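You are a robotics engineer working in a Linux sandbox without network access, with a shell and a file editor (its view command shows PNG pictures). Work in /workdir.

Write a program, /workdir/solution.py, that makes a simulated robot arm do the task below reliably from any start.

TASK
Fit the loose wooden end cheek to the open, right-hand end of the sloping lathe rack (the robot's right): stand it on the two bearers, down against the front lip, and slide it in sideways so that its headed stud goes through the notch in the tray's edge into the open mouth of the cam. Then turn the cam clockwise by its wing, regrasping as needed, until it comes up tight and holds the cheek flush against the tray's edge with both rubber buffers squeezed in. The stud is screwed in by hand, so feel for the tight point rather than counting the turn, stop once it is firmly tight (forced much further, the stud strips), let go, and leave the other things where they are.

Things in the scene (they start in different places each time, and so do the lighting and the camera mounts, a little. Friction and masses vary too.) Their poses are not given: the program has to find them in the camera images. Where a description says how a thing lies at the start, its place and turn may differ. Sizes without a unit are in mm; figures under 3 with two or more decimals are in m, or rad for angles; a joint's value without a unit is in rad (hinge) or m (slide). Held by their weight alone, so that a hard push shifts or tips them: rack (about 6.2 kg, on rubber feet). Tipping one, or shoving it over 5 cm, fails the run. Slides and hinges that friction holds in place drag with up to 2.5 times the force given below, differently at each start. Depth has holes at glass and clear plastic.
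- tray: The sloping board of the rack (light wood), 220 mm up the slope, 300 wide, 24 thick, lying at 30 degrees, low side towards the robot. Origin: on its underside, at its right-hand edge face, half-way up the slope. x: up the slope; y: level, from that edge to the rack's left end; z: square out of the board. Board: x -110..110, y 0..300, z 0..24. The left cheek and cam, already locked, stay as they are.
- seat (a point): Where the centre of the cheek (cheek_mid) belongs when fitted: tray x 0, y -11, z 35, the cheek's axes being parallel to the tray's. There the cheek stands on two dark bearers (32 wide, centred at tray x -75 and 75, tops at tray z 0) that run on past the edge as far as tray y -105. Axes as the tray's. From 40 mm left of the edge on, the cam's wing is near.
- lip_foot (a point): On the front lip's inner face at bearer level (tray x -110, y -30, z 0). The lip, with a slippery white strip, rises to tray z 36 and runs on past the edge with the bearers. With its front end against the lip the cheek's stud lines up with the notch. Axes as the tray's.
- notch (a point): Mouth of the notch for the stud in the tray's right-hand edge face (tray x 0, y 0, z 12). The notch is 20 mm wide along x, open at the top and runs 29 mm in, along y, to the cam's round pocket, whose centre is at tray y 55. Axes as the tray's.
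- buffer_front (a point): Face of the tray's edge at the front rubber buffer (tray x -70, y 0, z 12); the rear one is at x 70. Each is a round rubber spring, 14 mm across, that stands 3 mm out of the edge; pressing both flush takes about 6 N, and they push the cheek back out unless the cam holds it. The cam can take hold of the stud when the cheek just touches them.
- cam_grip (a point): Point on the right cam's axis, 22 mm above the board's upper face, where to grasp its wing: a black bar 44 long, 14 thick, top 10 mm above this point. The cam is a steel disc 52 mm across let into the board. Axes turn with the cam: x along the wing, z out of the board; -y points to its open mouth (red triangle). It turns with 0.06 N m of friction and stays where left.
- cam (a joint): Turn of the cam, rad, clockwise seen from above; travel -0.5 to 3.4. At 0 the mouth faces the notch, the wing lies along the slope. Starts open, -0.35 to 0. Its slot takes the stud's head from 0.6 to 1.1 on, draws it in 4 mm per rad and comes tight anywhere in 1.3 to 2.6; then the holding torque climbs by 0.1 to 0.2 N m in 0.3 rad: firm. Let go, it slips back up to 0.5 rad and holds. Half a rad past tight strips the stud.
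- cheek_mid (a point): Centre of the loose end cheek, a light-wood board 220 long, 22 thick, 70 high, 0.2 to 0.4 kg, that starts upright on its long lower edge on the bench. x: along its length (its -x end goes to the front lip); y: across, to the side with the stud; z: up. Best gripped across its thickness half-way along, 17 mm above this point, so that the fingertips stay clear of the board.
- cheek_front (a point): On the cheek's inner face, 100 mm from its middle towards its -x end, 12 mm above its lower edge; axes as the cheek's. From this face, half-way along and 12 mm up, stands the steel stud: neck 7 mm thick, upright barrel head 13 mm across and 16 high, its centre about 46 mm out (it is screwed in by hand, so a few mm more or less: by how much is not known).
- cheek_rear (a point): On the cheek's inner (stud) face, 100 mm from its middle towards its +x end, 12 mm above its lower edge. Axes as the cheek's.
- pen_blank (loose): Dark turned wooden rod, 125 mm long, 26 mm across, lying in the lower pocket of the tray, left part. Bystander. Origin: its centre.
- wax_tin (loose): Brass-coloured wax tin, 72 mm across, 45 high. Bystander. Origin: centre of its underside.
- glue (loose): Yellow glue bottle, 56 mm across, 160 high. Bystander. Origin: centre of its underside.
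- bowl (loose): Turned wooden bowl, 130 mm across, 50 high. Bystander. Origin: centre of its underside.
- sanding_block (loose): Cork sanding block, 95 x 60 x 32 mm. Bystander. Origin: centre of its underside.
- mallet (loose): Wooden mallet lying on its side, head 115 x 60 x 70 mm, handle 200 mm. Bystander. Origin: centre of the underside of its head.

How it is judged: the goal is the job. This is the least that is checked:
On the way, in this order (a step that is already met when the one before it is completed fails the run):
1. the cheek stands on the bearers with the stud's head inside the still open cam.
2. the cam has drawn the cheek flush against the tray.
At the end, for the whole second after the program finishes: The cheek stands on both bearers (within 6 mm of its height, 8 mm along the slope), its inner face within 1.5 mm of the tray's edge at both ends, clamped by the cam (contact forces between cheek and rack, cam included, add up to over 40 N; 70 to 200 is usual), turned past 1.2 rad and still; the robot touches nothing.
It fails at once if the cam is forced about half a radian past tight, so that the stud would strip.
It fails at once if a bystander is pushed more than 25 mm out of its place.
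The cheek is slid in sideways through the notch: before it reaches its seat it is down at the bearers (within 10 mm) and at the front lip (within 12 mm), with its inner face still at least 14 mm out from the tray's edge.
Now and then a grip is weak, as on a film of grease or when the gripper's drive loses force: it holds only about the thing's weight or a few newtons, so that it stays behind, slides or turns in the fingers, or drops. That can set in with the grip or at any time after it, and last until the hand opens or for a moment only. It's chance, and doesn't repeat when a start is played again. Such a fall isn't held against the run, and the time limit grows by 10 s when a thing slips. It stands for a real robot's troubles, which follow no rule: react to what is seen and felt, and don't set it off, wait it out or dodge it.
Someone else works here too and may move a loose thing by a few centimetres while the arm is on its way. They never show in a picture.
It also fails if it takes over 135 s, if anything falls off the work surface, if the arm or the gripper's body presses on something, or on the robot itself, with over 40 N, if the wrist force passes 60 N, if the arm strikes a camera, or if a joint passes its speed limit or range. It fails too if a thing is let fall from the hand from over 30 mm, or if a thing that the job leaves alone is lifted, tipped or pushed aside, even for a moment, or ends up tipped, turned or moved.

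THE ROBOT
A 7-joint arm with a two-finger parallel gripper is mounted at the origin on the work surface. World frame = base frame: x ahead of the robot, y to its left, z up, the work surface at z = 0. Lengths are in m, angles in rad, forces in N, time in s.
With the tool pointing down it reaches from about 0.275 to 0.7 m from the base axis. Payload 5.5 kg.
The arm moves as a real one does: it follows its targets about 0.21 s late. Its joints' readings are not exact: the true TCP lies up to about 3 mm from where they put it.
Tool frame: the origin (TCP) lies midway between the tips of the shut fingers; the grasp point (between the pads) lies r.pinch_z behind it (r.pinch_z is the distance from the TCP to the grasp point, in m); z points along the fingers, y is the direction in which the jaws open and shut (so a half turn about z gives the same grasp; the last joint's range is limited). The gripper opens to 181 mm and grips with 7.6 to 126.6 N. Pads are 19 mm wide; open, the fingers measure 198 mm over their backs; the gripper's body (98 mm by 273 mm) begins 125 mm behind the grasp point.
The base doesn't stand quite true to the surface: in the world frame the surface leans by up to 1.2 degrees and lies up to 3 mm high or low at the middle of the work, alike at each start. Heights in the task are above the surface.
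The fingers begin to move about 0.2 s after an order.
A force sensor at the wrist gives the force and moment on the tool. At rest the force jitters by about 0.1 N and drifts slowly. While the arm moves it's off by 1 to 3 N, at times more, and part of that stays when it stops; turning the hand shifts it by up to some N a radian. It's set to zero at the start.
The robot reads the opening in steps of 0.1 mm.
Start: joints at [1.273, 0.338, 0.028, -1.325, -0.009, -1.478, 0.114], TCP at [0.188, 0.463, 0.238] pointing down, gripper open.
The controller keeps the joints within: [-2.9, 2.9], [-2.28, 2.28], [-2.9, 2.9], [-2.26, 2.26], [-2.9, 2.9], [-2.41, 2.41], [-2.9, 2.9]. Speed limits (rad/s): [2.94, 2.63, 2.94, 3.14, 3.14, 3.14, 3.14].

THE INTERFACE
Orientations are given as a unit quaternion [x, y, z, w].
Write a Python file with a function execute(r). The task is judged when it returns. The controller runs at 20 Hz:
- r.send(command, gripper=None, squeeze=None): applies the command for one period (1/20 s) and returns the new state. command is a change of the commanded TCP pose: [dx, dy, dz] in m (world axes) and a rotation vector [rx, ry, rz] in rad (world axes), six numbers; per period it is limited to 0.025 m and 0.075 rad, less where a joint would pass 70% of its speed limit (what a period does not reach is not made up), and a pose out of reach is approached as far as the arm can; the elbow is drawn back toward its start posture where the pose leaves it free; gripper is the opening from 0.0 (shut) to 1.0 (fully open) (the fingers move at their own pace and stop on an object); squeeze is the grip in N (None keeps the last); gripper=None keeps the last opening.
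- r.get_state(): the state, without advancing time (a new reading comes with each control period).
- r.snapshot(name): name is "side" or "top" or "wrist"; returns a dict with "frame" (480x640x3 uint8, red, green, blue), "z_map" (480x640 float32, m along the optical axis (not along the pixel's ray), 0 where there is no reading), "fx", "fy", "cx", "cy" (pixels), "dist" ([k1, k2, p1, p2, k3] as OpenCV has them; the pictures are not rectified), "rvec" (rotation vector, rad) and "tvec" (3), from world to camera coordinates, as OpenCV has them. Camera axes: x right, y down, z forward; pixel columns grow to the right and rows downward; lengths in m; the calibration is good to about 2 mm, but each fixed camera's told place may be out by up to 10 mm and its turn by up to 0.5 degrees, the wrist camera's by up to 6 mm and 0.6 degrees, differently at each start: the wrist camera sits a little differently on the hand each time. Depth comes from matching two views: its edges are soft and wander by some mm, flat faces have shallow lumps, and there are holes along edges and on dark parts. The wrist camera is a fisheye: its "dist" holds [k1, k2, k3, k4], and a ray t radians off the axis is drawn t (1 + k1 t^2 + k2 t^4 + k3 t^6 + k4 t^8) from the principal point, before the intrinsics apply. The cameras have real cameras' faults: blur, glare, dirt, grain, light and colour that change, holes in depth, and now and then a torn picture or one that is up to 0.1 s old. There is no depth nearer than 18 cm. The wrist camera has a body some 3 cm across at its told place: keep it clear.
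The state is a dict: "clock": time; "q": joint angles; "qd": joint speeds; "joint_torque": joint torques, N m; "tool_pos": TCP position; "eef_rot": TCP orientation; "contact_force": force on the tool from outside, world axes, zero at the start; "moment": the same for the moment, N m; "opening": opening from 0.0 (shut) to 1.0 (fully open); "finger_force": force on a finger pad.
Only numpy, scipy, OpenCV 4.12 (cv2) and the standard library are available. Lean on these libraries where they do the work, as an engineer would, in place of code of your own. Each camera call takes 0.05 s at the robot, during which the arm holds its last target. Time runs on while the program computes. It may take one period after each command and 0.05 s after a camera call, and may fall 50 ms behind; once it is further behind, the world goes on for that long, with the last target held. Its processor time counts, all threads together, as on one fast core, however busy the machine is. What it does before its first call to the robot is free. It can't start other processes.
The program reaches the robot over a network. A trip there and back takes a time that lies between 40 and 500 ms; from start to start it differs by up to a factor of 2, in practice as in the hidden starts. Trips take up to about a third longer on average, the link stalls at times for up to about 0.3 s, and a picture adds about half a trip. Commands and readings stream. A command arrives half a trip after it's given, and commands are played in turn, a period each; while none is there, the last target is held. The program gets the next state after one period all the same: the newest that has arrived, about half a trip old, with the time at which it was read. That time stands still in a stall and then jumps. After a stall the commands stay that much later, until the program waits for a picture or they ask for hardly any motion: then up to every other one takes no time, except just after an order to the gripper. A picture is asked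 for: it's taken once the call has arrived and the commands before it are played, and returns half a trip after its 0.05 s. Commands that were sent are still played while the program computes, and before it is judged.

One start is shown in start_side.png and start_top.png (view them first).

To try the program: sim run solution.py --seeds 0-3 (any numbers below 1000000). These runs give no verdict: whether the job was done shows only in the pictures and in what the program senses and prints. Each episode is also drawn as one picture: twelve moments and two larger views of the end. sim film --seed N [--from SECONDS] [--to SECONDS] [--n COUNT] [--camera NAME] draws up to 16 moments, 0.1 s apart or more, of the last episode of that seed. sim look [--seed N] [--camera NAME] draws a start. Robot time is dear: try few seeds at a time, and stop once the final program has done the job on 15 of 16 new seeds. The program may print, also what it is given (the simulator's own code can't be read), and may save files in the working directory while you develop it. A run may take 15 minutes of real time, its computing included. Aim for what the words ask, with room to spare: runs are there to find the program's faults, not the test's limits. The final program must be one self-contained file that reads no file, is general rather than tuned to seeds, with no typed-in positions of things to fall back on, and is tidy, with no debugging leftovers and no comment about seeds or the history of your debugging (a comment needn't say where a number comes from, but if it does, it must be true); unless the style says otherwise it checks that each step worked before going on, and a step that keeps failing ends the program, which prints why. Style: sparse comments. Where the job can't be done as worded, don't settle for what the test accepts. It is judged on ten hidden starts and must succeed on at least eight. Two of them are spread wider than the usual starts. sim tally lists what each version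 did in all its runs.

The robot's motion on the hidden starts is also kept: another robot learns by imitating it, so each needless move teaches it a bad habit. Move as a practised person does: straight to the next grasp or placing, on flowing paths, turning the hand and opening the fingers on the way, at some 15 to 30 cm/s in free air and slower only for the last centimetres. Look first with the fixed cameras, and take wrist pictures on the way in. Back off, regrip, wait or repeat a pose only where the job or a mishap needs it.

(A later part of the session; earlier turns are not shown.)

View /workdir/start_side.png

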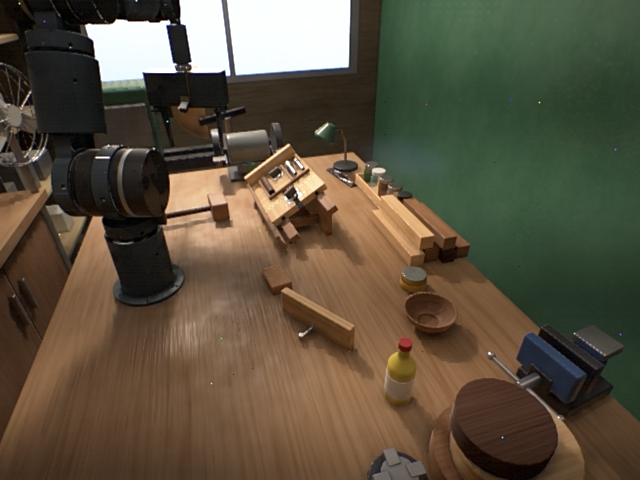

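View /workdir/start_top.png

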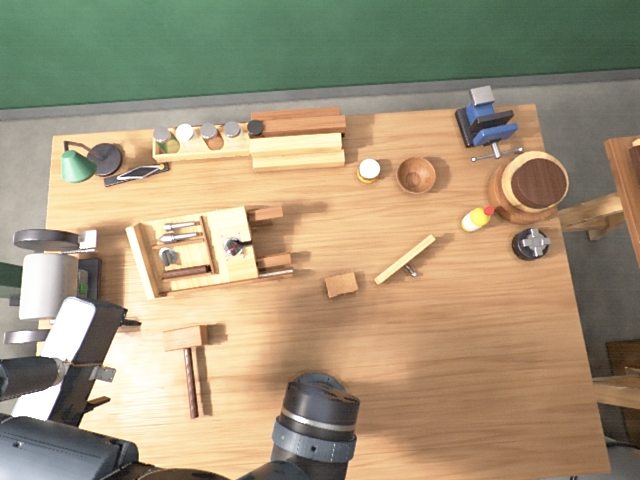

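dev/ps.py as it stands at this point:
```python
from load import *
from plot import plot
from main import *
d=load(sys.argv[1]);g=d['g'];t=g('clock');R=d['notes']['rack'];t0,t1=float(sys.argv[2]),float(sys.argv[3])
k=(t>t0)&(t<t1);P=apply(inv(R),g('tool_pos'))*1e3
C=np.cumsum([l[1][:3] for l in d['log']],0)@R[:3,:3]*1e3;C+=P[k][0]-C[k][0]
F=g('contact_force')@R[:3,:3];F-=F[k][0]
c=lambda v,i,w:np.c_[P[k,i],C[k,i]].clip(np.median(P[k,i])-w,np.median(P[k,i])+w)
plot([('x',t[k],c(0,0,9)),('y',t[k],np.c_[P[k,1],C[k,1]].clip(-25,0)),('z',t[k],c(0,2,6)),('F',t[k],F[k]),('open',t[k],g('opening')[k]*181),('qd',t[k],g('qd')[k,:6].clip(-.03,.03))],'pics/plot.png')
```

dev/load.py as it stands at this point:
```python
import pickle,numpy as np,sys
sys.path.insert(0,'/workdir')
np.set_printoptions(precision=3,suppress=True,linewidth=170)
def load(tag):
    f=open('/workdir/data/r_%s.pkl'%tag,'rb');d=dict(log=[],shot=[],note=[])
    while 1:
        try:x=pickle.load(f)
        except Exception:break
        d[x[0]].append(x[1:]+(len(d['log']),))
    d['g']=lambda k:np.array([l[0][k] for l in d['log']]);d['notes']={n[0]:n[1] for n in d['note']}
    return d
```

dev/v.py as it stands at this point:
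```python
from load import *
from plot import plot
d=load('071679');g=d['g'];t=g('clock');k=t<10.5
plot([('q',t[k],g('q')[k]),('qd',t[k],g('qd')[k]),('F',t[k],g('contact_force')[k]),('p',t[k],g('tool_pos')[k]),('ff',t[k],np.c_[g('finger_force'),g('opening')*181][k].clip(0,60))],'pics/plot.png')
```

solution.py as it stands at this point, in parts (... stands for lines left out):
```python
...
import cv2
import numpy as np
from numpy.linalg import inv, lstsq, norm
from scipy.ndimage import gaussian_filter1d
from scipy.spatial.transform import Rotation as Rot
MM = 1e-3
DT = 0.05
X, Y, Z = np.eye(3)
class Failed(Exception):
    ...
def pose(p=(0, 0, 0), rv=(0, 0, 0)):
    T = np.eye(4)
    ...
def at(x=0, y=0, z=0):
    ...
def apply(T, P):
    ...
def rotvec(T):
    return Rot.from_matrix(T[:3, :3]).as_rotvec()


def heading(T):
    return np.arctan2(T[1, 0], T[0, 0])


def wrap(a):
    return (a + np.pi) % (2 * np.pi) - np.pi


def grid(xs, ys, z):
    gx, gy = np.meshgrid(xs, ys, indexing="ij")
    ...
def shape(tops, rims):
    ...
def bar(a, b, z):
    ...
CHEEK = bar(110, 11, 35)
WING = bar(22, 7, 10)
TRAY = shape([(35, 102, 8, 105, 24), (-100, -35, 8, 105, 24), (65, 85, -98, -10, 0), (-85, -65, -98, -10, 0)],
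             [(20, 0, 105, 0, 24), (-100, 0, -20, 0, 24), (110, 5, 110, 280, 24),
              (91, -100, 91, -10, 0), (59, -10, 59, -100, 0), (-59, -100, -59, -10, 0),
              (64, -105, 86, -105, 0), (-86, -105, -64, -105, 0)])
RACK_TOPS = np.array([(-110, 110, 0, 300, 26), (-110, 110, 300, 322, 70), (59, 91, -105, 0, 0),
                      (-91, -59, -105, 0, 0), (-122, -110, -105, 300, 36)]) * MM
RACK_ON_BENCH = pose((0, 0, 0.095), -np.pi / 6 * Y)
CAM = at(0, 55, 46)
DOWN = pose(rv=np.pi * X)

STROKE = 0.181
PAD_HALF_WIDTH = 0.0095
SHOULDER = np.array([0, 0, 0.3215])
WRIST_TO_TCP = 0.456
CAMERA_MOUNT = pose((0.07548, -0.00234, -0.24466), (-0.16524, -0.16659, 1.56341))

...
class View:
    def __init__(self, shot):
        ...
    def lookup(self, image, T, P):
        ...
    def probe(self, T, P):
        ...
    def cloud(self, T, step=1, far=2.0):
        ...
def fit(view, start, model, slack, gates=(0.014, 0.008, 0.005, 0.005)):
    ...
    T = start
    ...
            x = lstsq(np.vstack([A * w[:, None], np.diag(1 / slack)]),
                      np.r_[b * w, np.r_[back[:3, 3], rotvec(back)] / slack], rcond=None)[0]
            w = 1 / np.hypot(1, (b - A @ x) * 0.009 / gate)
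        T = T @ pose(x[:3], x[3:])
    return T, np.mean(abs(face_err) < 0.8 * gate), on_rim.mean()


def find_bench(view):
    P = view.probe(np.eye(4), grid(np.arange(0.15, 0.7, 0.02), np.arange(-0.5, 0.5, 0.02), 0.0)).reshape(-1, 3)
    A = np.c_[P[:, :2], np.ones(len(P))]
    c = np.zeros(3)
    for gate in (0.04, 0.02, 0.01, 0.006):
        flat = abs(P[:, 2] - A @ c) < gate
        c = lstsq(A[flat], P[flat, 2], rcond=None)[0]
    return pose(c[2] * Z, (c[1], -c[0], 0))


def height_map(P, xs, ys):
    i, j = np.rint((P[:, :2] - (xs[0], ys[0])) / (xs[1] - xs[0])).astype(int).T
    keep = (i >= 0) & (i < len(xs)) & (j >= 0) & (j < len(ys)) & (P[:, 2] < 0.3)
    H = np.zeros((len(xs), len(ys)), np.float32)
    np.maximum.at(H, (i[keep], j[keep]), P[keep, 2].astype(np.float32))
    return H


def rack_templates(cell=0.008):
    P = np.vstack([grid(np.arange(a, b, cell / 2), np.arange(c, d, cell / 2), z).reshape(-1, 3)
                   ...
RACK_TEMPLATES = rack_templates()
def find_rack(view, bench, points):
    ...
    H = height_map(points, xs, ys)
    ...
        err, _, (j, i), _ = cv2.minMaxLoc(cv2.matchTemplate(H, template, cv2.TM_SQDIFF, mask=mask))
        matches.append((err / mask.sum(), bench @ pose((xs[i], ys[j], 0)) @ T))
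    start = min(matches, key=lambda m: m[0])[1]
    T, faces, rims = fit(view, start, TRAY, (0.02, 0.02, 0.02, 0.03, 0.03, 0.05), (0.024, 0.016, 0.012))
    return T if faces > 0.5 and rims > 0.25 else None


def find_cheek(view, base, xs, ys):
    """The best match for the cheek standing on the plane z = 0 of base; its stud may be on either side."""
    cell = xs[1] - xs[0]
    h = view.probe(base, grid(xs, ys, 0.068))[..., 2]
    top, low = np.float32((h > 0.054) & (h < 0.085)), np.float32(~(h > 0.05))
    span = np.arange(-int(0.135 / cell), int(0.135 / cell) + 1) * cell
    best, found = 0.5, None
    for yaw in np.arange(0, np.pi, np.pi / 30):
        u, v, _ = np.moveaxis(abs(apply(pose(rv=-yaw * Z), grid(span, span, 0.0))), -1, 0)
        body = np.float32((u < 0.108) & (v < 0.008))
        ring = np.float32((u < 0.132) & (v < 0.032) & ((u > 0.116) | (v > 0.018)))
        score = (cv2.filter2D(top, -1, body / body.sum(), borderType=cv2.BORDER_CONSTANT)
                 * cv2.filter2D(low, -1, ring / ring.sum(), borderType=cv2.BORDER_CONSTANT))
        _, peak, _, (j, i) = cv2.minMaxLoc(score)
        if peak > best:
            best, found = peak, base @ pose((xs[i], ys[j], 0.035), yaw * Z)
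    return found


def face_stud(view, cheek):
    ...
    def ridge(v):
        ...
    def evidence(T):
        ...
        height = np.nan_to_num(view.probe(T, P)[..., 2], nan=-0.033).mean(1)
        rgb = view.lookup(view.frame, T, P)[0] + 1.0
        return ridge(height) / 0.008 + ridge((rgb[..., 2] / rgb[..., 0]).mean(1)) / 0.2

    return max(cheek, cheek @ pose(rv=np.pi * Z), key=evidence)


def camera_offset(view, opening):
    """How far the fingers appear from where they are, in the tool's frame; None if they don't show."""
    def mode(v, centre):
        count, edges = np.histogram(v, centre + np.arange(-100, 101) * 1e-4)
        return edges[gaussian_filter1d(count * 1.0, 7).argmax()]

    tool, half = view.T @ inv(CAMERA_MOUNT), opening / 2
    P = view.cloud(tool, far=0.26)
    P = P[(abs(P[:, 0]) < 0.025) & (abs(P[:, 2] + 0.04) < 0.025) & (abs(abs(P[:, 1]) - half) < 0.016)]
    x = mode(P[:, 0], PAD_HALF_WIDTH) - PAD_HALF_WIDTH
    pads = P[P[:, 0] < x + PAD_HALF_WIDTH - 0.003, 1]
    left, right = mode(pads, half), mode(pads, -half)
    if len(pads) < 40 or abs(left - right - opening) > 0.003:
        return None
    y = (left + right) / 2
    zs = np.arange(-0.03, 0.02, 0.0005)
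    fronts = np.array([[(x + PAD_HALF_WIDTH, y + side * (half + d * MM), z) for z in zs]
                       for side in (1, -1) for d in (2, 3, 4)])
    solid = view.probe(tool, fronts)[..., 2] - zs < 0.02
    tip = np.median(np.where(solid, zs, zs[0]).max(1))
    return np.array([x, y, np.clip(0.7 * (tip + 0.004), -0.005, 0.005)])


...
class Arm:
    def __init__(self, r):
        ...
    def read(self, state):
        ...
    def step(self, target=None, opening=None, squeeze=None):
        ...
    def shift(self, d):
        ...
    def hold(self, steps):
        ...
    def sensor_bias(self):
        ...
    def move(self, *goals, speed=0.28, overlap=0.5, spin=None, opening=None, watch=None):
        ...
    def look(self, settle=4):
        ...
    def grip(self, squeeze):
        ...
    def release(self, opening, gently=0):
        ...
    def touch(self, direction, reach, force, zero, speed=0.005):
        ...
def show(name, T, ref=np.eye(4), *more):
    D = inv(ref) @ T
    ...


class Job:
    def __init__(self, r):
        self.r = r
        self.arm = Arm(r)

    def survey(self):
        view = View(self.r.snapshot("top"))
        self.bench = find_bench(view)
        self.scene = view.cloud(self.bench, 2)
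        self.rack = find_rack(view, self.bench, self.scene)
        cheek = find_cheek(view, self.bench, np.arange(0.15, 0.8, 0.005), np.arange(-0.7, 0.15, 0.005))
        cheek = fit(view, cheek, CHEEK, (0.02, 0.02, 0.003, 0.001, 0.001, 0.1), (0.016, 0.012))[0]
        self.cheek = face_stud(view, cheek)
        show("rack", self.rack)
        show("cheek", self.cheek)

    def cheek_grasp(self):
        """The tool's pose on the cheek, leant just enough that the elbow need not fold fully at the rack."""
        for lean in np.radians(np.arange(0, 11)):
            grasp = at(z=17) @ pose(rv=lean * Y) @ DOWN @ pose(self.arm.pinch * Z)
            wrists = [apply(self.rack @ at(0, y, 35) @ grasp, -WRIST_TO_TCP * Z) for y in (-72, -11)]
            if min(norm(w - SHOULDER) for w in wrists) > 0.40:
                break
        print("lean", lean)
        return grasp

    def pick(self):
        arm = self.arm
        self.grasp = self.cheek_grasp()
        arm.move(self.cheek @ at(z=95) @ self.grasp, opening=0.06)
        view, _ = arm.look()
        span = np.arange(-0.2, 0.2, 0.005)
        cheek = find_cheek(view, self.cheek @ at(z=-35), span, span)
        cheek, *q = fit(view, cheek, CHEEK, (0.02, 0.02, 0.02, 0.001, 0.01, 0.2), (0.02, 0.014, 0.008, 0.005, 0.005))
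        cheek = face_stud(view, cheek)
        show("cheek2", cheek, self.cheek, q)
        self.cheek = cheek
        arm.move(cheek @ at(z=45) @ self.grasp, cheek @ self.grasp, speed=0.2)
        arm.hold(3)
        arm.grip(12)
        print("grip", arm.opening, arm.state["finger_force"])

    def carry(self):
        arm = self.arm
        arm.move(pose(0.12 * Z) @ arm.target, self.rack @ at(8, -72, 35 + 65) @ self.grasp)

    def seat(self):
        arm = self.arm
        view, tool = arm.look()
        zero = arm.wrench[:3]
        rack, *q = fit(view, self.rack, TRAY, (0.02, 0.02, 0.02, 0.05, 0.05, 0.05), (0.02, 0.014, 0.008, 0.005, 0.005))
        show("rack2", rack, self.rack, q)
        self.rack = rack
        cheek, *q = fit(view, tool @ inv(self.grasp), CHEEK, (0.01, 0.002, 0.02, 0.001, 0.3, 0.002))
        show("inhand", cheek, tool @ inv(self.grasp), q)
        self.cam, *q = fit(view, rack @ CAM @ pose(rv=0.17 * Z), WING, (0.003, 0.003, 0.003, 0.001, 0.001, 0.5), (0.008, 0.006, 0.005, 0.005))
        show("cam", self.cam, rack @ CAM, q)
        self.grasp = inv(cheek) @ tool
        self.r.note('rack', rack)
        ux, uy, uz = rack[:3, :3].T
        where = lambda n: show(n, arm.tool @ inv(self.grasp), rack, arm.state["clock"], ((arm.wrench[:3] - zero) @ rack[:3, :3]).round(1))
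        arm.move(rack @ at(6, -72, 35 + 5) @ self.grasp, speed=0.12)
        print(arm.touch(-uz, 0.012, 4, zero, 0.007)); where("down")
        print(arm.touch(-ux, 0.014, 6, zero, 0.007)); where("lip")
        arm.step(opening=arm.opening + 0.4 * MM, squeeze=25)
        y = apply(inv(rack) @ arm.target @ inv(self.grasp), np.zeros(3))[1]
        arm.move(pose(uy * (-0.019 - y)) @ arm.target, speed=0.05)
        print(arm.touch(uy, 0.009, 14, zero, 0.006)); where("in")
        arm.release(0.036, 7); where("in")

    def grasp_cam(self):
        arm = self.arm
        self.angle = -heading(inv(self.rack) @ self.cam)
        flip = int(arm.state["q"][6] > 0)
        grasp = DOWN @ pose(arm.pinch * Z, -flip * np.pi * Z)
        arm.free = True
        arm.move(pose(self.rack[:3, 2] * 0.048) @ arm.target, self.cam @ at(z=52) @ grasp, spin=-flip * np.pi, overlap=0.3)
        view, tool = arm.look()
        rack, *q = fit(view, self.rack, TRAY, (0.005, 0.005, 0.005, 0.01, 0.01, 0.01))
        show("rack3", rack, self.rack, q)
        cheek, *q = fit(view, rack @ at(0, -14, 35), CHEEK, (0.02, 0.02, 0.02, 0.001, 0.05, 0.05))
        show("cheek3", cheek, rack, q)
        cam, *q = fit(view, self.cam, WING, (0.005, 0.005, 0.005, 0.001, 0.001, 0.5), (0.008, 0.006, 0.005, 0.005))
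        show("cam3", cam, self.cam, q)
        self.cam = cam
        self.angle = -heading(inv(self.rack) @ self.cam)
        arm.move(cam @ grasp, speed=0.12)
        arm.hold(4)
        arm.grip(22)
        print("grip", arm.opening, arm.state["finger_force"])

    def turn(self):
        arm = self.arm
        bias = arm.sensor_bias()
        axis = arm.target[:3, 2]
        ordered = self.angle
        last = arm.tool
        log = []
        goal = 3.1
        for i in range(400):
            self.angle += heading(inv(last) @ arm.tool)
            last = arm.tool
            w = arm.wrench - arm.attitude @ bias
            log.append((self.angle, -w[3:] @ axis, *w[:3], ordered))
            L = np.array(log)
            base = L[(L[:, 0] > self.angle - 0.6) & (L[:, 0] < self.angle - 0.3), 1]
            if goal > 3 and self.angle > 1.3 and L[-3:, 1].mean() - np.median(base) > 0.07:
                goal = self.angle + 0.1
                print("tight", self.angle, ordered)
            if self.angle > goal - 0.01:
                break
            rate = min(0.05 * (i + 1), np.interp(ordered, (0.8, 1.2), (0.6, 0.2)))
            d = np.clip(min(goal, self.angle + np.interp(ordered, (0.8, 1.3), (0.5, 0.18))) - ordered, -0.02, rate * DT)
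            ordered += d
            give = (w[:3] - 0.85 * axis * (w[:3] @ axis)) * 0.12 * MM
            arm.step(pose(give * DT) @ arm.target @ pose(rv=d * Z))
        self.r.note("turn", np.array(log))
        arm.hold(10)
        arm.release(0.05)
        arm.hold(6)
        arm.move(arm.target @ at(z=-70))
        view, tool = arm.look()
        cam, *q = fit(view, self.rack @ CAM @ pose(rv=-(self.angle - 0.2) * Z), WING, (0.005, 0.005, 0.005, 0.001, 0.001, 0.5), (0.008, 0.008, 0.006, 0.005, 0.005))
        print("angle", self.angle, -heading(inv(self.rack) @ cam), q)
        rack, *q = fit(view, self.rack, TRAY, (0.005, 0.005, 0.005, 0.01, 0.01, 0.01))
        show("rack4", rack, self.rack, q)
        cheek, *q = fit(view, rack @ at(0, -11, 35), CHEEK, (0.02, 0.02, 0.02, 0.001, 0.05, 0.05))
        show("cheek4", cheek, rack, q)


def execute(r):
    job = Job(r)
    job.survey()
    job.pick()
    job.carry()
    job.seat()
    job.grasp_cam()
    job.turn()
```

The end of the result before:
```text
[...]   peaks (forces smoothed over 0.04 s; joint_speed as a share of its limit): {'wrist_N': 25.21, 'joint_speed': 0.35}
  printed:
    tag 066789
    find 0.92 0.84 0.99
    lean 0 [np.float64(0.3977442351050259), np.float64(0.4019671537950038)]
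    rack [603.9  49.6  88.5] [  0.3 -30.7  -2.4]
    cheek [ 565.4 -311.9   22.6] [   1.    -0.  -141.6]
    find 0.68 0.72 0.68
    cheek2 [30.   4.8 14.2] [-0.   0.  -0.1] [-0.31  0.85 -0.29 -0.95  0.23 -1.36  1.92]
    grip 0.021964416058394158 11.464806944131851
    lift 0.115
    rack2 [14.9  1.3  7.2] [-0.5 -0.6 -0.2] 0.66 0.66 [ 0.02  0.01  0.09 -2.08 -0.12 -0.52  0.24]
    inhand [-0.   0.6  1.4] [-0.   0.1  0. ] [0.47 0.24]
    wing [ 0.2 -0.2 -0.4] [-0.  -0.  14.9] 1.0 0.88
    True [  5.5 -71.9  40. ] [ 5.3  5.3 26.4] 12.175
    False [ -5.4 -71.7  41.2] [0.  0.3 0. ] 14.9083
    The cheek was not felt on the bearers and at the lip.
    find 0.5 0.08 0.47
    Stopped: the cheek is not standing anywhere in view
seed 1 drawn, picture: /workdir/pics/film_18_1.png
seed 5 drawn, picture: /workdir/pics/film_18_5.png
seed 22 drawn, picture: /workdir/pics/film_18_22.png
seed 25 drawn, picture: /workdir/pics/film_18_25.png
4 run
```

```bash
cd /workdir; python3 dev/ps.py 066789 9.5 17; sim film --seed 25 --from 5 --to 17 --n 16 --camera side; cat > dev/sv.py <<'E'
from load import *
import cv2,u
d=load(sys.argv[1]);ims=[]
for i in map(int,sys.argv[2:]):
    n,s,st,k=d['shot'][i];P=u.cloud(s);print(n,st['clock'])
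    c=(slice(60,310),slice(170,490)) if n=='wrist' else (slice(100,350),slice(170,490))
    ims.append(np.hstack([cv2.resize(x[c],None,fx=2.2,fy=2.2,interpolation=0) for x in (s['frame'][...,::-1],u.hcol(P[...,2],-.01,.24))]))
cv2.imwrite('pics/h.png',np.vstack(ims))
E
python3 dev/sv.py 066789 1 2 3
```

View /workdir/pics/h.png

View /workdir/pics/plot.png

```text
picture: /workdir/pics/part_2_25.png
wrist 5.1667
wrist 10.6667
wrist 17.4583
```

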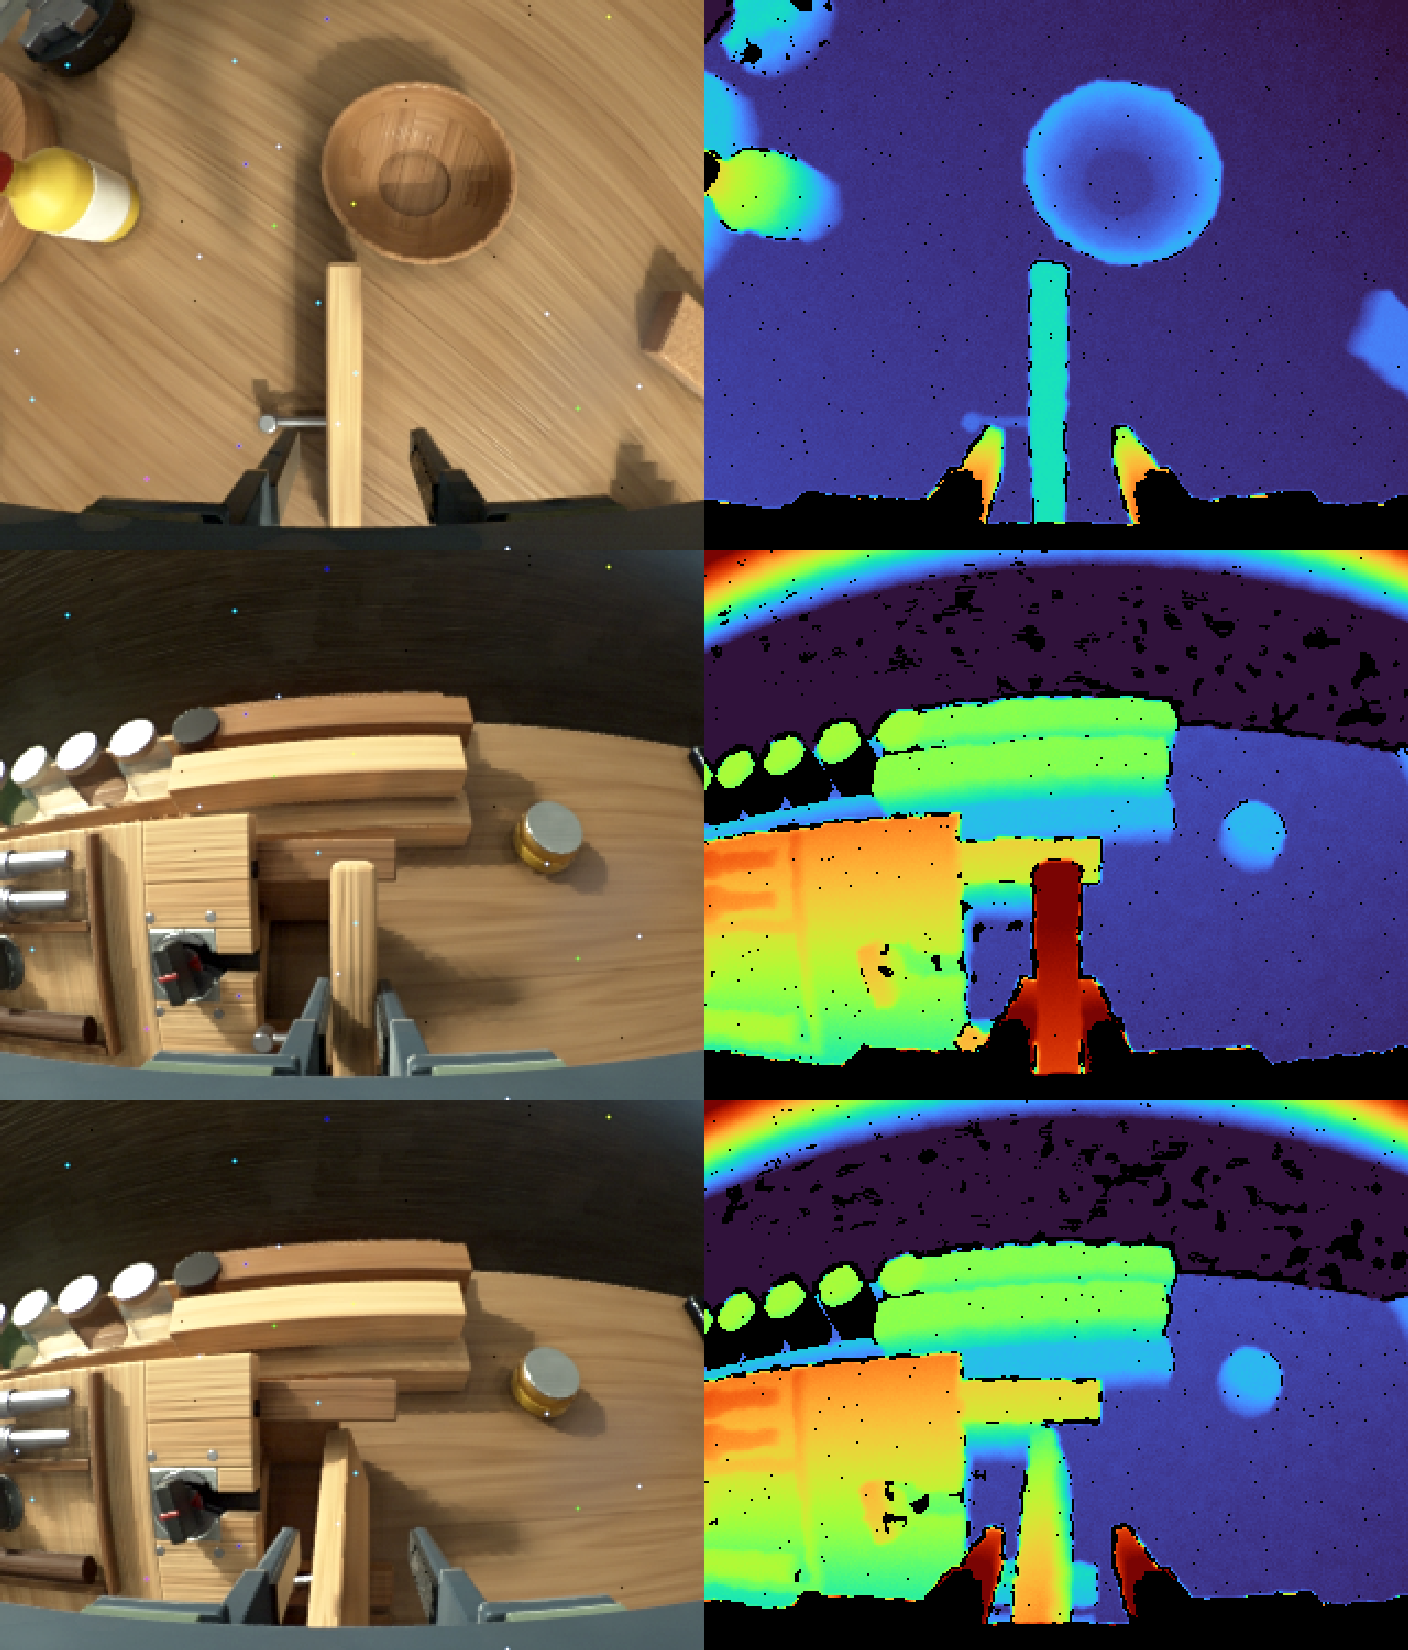

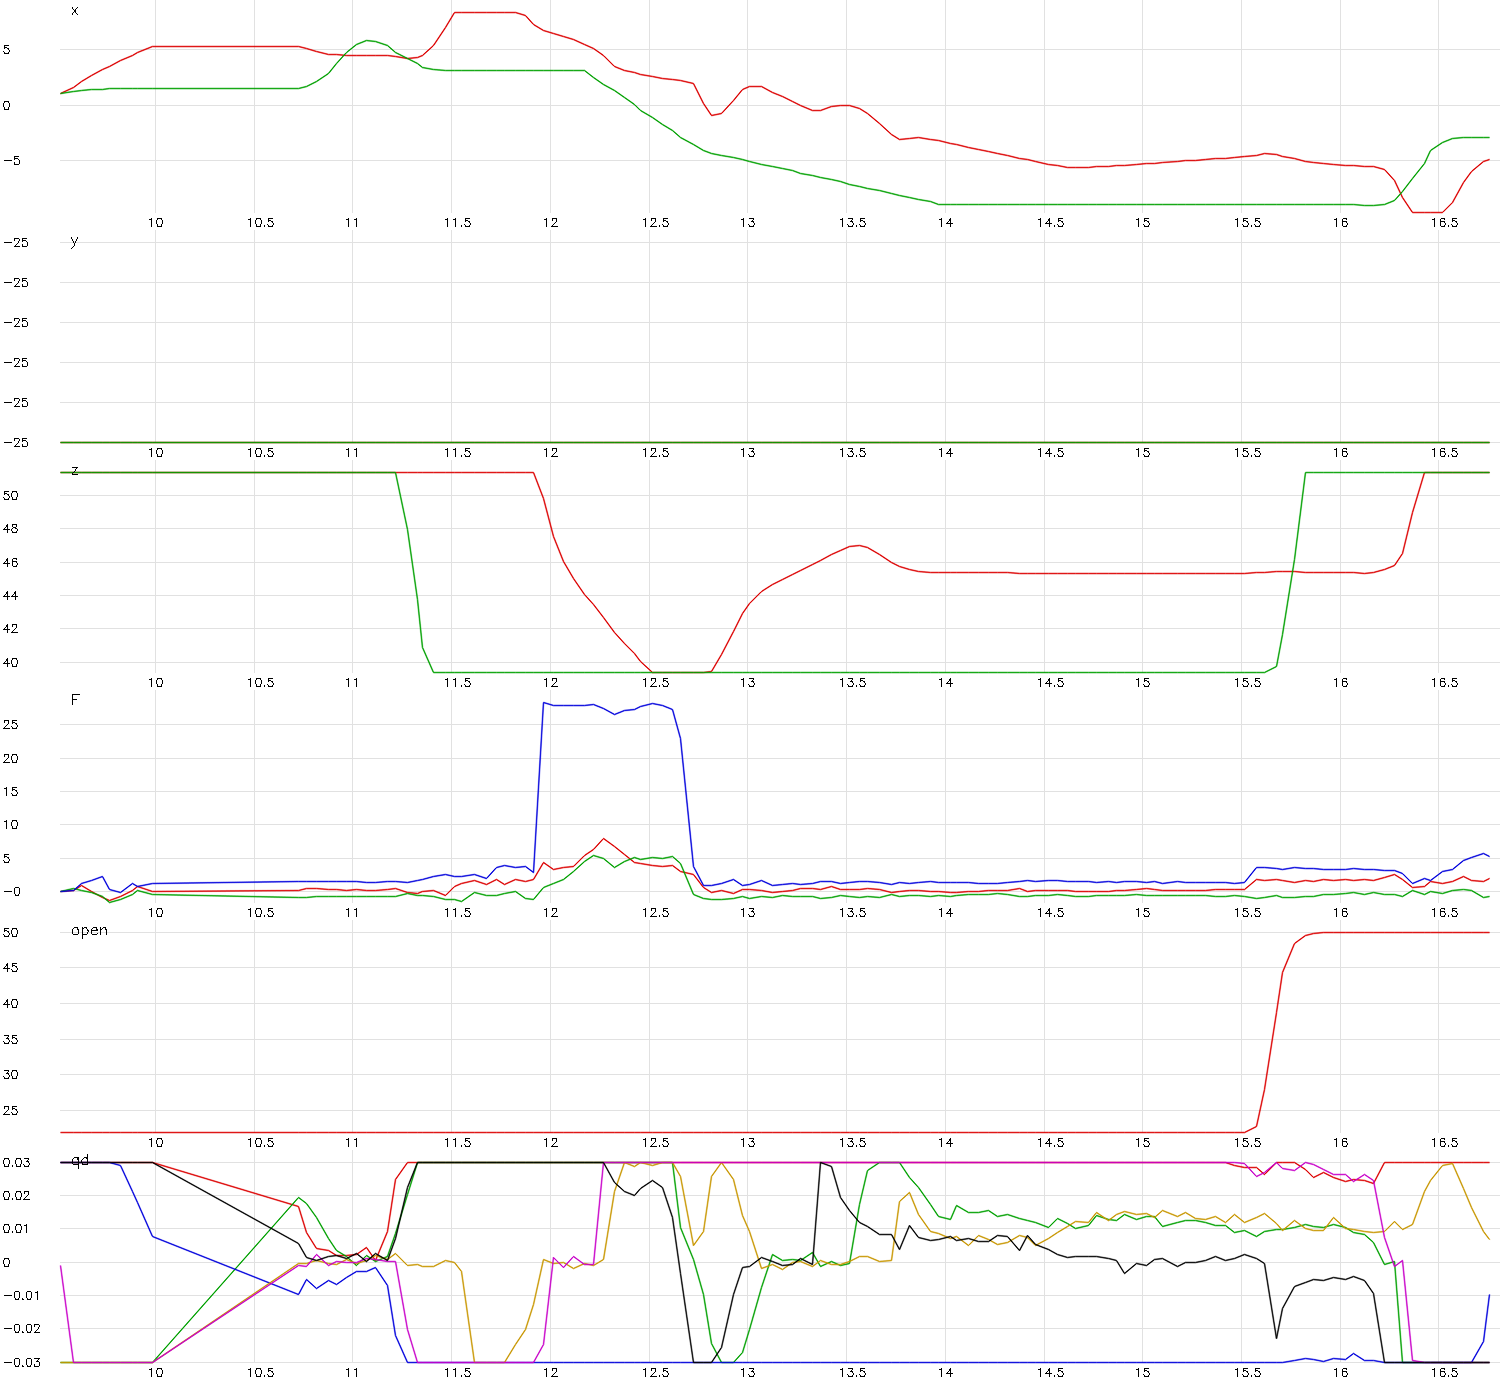

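```bash
cd /workdir; python3 - <<'E'
s=open('dev/main.py').read()
def sub(a,b,new):
    global s
    i=s.index(a);j=s.index(b,i);s=s[:i]+new+s[j:]
sub("def find_bench","def height_map",'''def find_bench(view):
    """The work surface's frame, as this view has it."""
    P = view.probe(np.eye(4), grid(np.arange(0.15, 0.7, 0.015), np.arange(-0.6, 0.5, 0.015), 0.0)).reshape(-1, 3)
    A = np.c_[P[:, :2], np.ones(len(P))]
    c = np.zeros(3)
    for gate in (0.035, 0.02, 0.01, 0.006):
        flat = abs(P[:, 2] - A @ c) < gate
        c = lstsq(A[flat], P[flat, 2], rcond=None)[0]
    return pose(c[2] * Z, (c[1], -c[0], 0))


''')
sub("def find_cheek","def camera_offset",'''def cheek_templates():
    span = np.arange(-27, 28) * CHEEK_CELL
    templates = []
    for yaw in np.arange(0, np.pi, np.pi / 30):
        u, v, _ = np.moveaxis(abs(apply(pose(rv=-yaw * Z), grid(span, span, 0.0))), -1, 0)
        body = np.float32((u < 0.108) & (v < 0.008))
        ring = np.float32((u < 0.132) & (v < 0.032) & ((u > 0.116) | (v > 0.018)))
        templates.append((yaw, body / body.sum(), ring / ring.sum()))
    return templates


CHEEK_TEMPLATES = cheek_templates()


def fit_cheek(view, start, slack):
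    """Refine the cheek's pose, of which only one end may be in view; None if it isn't there."""
    gates = WIDE if view.fisheye else (0.016, 0.012)
    cheek = fit(view, start, CHEEK, slack, gates[:3])[0]
    xs = np.arange(-100, 101) * 2 * MM
    h = view.probe(cheek, grid(xs, np.array([-4, 0, 4]) * MM, 0.035))[..., 2] - 0.035
    on, off = (abs(h) < 0.008).mean(1), (h < -0.012).mean(1)
    shifts = np.arange(-70, 71, 2) * MM
    along = abs(xs - shifts[:, None])
    score = (along < 0.109) @ (on - 4 * off) - 4 * ((along > 0.111) & (along < 0.18)) @ on - 5 * abs(shifts)
    shift = shifts[score.argmax()]
    if off[abs(abs(xs - shift) - 0.118) < 0.006].sum() < 1.5:
        shift = 0
    cheek, faces, rims = fit(view, cheek @ pose(shift * X), CHEEK, slack, gates[-3:])
    print("fit_cheek", round(shift, 3), round(faces, 2), round(rims, 2))  #DEV
    return cheek if faces > 0.3 and rims > 0.18 else None


def find_cheek(view, base, x_range, y_range, pitch_slack=0.002):
    """The cheek standing on the plane z = 0 of base, or None."""
    xs, ys = np.arange(*x_range, CHEEK_CELL), np.arange(*y_range, CHEEK_CELL)
    h = view.probe(base, grid(xs, ys, 0.068))[..., 2]
    top, low = np.float32((h > 0.055) & (h < 0.085)), np.float32(~(h > 0.055))
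    best, found = 0.45, None
    for yaw, body, ring in CHEEK_TEMPLATES:
        score = (cv2.filter2D(top, -1, body, borderType=cv2.BORDER_CONSTANT)
                 * cv2.filter2D(low, -1, ring, borderType=cv2.BORDER_CONSTANT) ** 2)
        _, peak, _, (j, i) = cv2.minMaxLoc(score)
        if peak > best:
            best, found = peak, base @ pose((xs[i], ys[j], 0.035), yaw * Z)
    print("find", round(best, 2))  #DEV
    return None if found is None else fit_cheek(view, found, (0.02, 0.02, 0.01, 0.001, pitch_slack, 0.2))


def face_stud(view, cheek, believed=None):
    """The cheek's pose with +y on the side where a raised, grey ridge shows the stud."""
    def ridge(values, valid):
        v = np.ma.array(values, mask=~valid).mean(1)
        v = v.filled(np.ma.median(v) if v.count() else 0)
        return max(v[i - 2:i + 3].mean() - max(v[i - 8:i - 4].mean(), v[i + 5:i + 9].mean()) for i in range(11, 20))

    def evidence(T):
        P = grid(np.arange(-30, 31, 2) * MM, np.arange(35, 62, 2) * MM, -0.019)
        height = view.probe(T, P)[..., 2]
        rgb = view.lookup(view.frame, T, P)[0] + 1.0
        seen = ridge(height, height < -0.008) / 0.008 + ridge(rgb[..., 2] / rgb[..., 0], ~(height > -0.008)) / 0.2
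        print("  stud", round(seen, 2))  #DEV
        return seen + (0.6 if believed is not None and T[:3, 1] @ believed[:3, 1] > 0 else 0)

    return max(cheek, cheek @ pose(rv=np.pi * Z), key=evidence)


''')
s=s.replace("CAM = at(0, 55, 46)\n","CAM = at(0, 55, 46)\nCHEEK_CELL = 0.005\n")
sub("    def survey(self):","    def see_wing",'''    def survey(self):
        self.rack = None
        for camera in ("top", "top", "side", "top"):
            view = View(self.r.snapshot(camera))
            bench = find_bench(view)
            self.scene = view.cloud(bench, 2)
            if self.rack is None:
                self.rack = find_rack(view, bench, self.scene)
            cheek = find_cheek(view, bench, (0.15, 0.8), (-0.7, 0.15))
            if self.rack is not None and cheek is not None:
                break
        else:
            raise Failed("the fixed cameras don't show the rack and the cheek")
        self.cheek = face_stud(view, cheek)
        self.lean = least_lean(lambda L: [self.rack @ at(0, y, 52) @ L @ self.hand for y in (-72, -11)], 0.395, 10)
        show("rack", self.rack)  #DEV
        show("cheek", self.cheek)  #DEV

    def on_rack(self):
        return self.cheek[2, 2] < 0.95

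    def cheek_on_rack(self, view):
        rack, faces, rims = fit(view, self.rack, TRAY, (0.02, 0.02, 0.02, 0.01, 0.01, 0.02), WIDE)
        if view.fisheye and faces > 0.35 and rims > 0.3:
            self.rack = rack
        return find_cheek(view, rack, (-0.17, 0.2), (-0.25, 0.13), pitch_slack=0.1)

    def cheek_on_bench(self, view, radius):
        x, y, _ = self.cheek[:3, 3]
        return find_cheek(view, find_bench(view), (x - radius, x + radius), (y - radius, y + radius))

    def search(self):
        """Find the cheek after losing track of it."""
        for camera in ("wrist", "side", "top", "wrist"):
            view = self.arm.look()[0] if camera == "wrist" else View(self.r.snapshot(camera))
            cheek = self.cheek_on_rack(view)
            if cheek is None:
                cheek = self.cheek_on_bench(view, 0.5)
            if cheek is not None:
                self.cheek = face_stud(view, cheek, self.cheek)
                return
        raise Failed("the cheek is not standing anywhere in view")

    def room_for_hand(self, view):
        """The opening, and the grasp's height over the cheek's centre in mm, that spare its neighbours."""
        if self.on_rack():
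            return 0.04, 17
        x, y, _ = abs(apply(inv(self.cheek), self.scene)).T
        height = 17 + 6 * (((x < 0.07) & (y < 0.15) & (self.scene[:, 2] > 0.13)).sum() > 3)
        x, y, z = view.cloud(self.cheek, 2, far=0.45).T
        beside = (abs(x) < 0.018) & (abs(y) > 0.017) & (z > 0) & (z < 0.025)
        if (beside & (abs(y) < 0.048)).sum() < 8:
            return 0.06, height
        return 0.04, height if (beside & (abs(y) < 0.035)).sum() < 8 else 30

    def pick(self):
        arm = self.arm
        grasp = at(z=17) @ self.lean @ self.hand
        for _ in range(4):
            hover = self.cheek @ at(z=80) @ grasp
            arm.move(*([pose(0.035 * Z) @ hover] if distance(hover, arm.target) > 0.12 else []), hover,
                     overlap=1.6, opening=0.06)
            view, _ = arm.look()
            cheek = self.cheek_on_rack(view) if self.on_rack() else self.cheek_on_bench(view, 0.2)
            if cheek is None:
                self.search()
                continue
            cheek = face_stud(view, cheek, self.cheek)
            show("cheek2", cheek, self.cheek, arm.q)  #DEV
            far_off = abs(heading(inv(self.cheek) @ cheek)) > 0.6 or distance(cheek, self.cheek) > 0.07
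            self.cheek = cheek
            if not far_off:
                break
        else:
            raise Failed("no clear view of the cheek from above it")
        opening, height = self.room_for_hand(view)
        print("room", opening, height)  #DEV
        self.held = at(z=height) @ self.lean @ self.hand
        arm.move(cheek @ at(z=50) @ grasp, cheek @ self.held, speed=0.2, opening=opening)
        if arm.grip(22 * MM, CHEEK_SQUEEZE):
            arm.sync()
            return True
        return self.let_go("The grip on the cheek did not take.")

    def let_go(self, why):
        print(why)
        self.arm.release(0.04)
        self.arm.move(self.arm.target @ at(z=-70))
        return False

    def dropped(self):
        return self.arm.opening < 0.015

    def holding_at(self, x, y, z):
        """The tool's pose that puts the held cheek's centre at this place in the tray's frame, in mm."""
        return self.rack @ at(x, y, z) @ self.held

    def cheek_place(self, tool):
        return (inv(self.rack) @ tool @ inv(self.held))[:3, 3] / MM

    def force(self):
        """The force on the hand, in the tray's axes."""
        return (self.arm.wrench[:3] - self.zero) @ self.rack[:3, :3]

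    def where(self, n):  #DEV
        print(n, self.cheek_place(self.arm.tool).round(1), self.force().round(1), self.r.get_state()["clock"])  #DEV

    def carry(self):
        """Bring the cheek to just over the bearers, with its stud outside the tray's edge."""
        arm = self.arm
        if self.on_rack():
            x, _, z = self.cheek_place(arm.target)
            arm.move(self.holding_at(x, -72, z + 3), self.holding_at(6, -72, 40), speed=0.06)
            arm.hold(10)
            self.zero = arm.wrench[:3]
            return True
        near = norm(self.scene[:, :2] - self.cheek[:2, 3], axis=1) < 0.18
        lift = np.clip(np.sort(self.scene[near, 2])[-8] + 0.035, 0.115, 0.195)
        print("lift", lift)  #DEV
        arm.move(pose(lift * Z) @ arm.target, self.holding_at(20, -72, 105), abort=self.dropped)
        for _ in range(4):
            if self.dropped():
                print("The cheek slipped out of the fingers.")
                arm.release(0.06)
                self.search()
                return False
            askew = self.see_rack_and_load()
            if askew is None:
                continue
            self.zero = arm.wrench[:3]
            x = 6 + 60 * askew
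            if arm.move(self.holding_at(x + 5, -72, 78), self.holding_at(x, -72, 40), speed=0.12,
                        abort=lambda: self.force()[2] > 12):
                return True
            print("The cheek met something above the bearers.")
            arm.move(self.holding_at(25, -72, 105), speed=0.15)
        raise Failed("the cheek could not be brought down to the bearers")

    def see_rack_and_load(self):
        """Update the rack and the hold; returns how far the cheek must yet turn in the fingers, or None."""
        view, tool = self.arm.look()
        rack, faces, rims = fit(view, self.rack, TRAY, (0.02, 0.02, 0.02, 0.05, 0.05, 0.05), WIDE)
        show("rack2", rack, self.rack, faces, rims, self.arm.q)  #DEV
        cheek = fit_cheek(view, tool @ inv(self.held), (0.02, 0.002, 0.03, 0.001, 0.5, 0.002))
        if faces < 0.35 or rims < 0.3 or cheek is None:
            return None
        show("inhand", cheek, tool @ inv(self.held))  #DEV
        self.r.note("rack", rack)  #DEV
        self.rack = rack
        self.cam = self.see_wing(view, -0.17)
        hold = inv(cheek) @ tool @ inv(self.hand)
        pitch, planned = rotvec(hold)[1], rotvec(self.lean)[1]
        askew = np.clip(pitch, planned - 0.04, planned + 0.3) - pitch
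        self.held = hold @ pose(rv=askew * Y) @ self.hand
        return abs(askew)

    def seat(self):
        """Down on the bearers, back to the lip, and in until the buffers are pressed."""
        arm = self.arm
        up_slope, inward, normal = self.rack[:3, :3].T
        x, y, z = self.cheek_place(arm.target)
        self.cheek = self.rack @ at(x, y, 35)
        if not arm.touch(-normal, (z - 35) * MM, lambda: self.force()[2] > 8):
            return self.let_go("The bearers were not felt.")
        self.where("down")  #DEV
        if not arm.touch(-up_slope, x * MM, lambda: self.force()[0] > 5 + 0.7 * max(self.force()[2], 0)):
            return self.let_go("The lip was not felt.")
        self.where("lip")  #DEV

        # Barely loose between the pads, the cheek rides on the bearers by its own weight.
        def blocked():
            return self.force()[1] < -15

        arm.step(opening=22.4 * MM, squeeze=25)
        x, _, z = self.cheek_place(arm.target)
        if arm.move(self.holding_at(x, -18, z), speed=0.05, abort=blocked):
            arm.touch(inward, 7 * MM, lambda: blocked() or self.cheek_place(arm.tool)[1] > -12.5)
        self.where("in")  #DEV
        y = self.cheek_place(arm.tool)[1]
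        self.cheek = self.rack @ at(0, y, 35)
        if y < -15:
            arm.move(self.holding_at(x, -72, z), speed=0.08)
            self.cheek = self.rack @ at(0, -72, 35)
            return self.let_go("The cheek stuck on its way in.")
        arm.release(0.04, slow_steps=6)
        return True

''')
s=s.replace('''def wrap(a):''','''def distance(A, B):
    return norm(A[:3, 3] - B[:3, 3])


def wrap(a):''')
s=s.replace("0.365, 5)","0.372, 5)")
sub("            cheek, faces, rims = fit(view, self.rack @ at(0, -14, 35)","                self.cam, self.cheek = wing",'''            cheek = fit_cheek(view, self.cheek, (0.02, 0.02, 0.02, 0.001, 0.05, 0.05))
            if cheek is not None: show("cheek3", cheek, self.rack, arm.q)  #DEV
            wing = self.see_wing(view, self.cam_angle())
            if wing is not None and cheek is not None:
''')
open('dev/main.py','w').write(s)
E
cat > dev/v.py <<'E'
from load import *
from main import *
import glob,time
class R:pinch_z=.0115
for f in sorted(glob.glob('data/r_*.pkl')):
    d=load(f[7:13]);print('=====',f)
    v=View(d['shot'][0][1]);t=time.time();b=find_bench(v);sc=v.cloud(b,2);rack=find_rack(v,b,sc);c=face_stud(v,find_cheek(v,b,(.15,.8),(-.7,.15)));t1=time.time()
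    v=View(d['shot'][1][1]);x,y,_=c[:3,3];c2=face_stud(v,find_cheek(v,find_bench(v),(x-.2,x+.2),(y-.2,y+.2)),c);show('c2',c2,c,t1-t,time.time()-t1)
    v=View(d['shot'][2][1]);tool=v.T@inv(CAMERA_MOUNT);e=tool@inv(at(z=17)@DOWN@pose(.0115*Z));show('inh',fit_cheek(v,e,(0.02, 0.002, 0.03, 0.001, 0.5, 0.002)),e)
E
python3 dev/v.py | paste -sd' ' | sed 's/=====/\n/g'
```

```text

 data/r_011589.pkl find 0.99 fit_cheek 0.0 0.82 0.97   stud 2.36   stud -0.11 find 0.71 fit_cheek 0.0 0.75 0.71   stud 4.13   stud -0.05 c2 [-9.  -8.  11.8] [-0.3  0.3  0.6] 0.26 0.1 fit_cheek 0 0.65 0.39 inh [-3.1  4.5  3.4] [-0.   0.6  0. ] 
 data/r_053799.pkl find 0.91 fit_cheek 0.002 0.75 0.95   stud 0.19   stud 2.08 find 0.75 fit_cheek 0.0 0.76 0.73   stud 0.05   stud 3.37 c2 [ 0.1 -0.1  8.2] [ 0.3 -0.2  1.2] 0.23 0.08 fit_cheek 0.0 0.58 0.41 inh [ 5.9 -1.8  0.8] [ 0.  -8.8 -0. ] 
 data/r_054068.pkl find 0.91 fit_cheek 0.0 0.8 0.98   stud 2.27   stud -0.06 find 0.77 fit_cheek 0.0 0.78 0.75   stud 3.32   stud -0.01 c2 [-1.8 -7.8  9. ] [-0.1  0.2  0.7] 0.21 0.09 fit_cheek 0.0 0.59 0.42 inh [ 0.6  0.1 -0.9] [-0.  -2.8 -0. ] 
 data/r_066789.pkl find 0.9 fit_cheek 0.0 0.76 0.97   stud 0.13   stud 1.95 find 0.72 fit_cheek 0.026 0.73 0.71   stud 0.17   stud 3.26 c2 [-10.9   8.8  13.2] [ 0.6  0.3 -0.1] 0.2 0.09 fit_cheek -0.04 0.46 0.25 inh [-41.2   4.4   1. ] [-0.   0.2  0. ] 
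 data/r_071679.pkl find 0.92 fit_cheek 0.0 0.85 0.99   stud 2.14   stud -0.15 find 0.91 fit_cheek 0.0 0.92 0.88   stud 3.29   stud -0.02 c2 [0.5 2.  5.6] [ 0.1 -0.2  1.8] 0.26 0.1 fit_cheek 0.0 0.65 0.41 inh [-3.  -0.9  3.5] [ 0.  -1.9  0. ] 
 data/r_076850.pkl find 0.95 fit_cheek 0.0 0.81 0.97   stud 2.21   stud -0.13 find 0.87 fit_cheek 0.0 0.94 0.91   stud 3.41   stud 0.01 c2 [24.1 19.4  6.3] [-0.  -0.2  1.3] 0.26 0.08 fit_cheek 0.0 0.61 0.42 inh [-2.2  0.1  2.6] [-0.  -0.8 -0. ] 
 data/r_085411.pkl find 0.9 fit_cheek -0.002 0.74 0.94   stud 2.2   stud -0.09 find 0.8 fit_cheek -0.032 0.8 0.8   stud 3.8   stud 0.02 c2 [  0.5  -9.  -10.8] [-0.2 -0.2  1.2] 0.25 0.09 fit_cheek 0.0 0.64 0.42 inh [-2.3 -0.9 -2.2] [ 0.  -0.9 -0. ] 
 data/r_099583.pkl find 0.99 fit_cheek 0.0 0.82 0.95   stud 2.06   stud -0.0 find 0.85 fit_cheek 0.0 0.91 0.9   stud 3.13   stud 0.03 c2 [ -0.2 -19.5  -5.6] [-0.4 -0.1  0.3] 0.24 0.09 fit_cheek 0.0 0.65 0.42 inh [-5.5 -1.6 -2.8] [ 0. -1. -0.]
```

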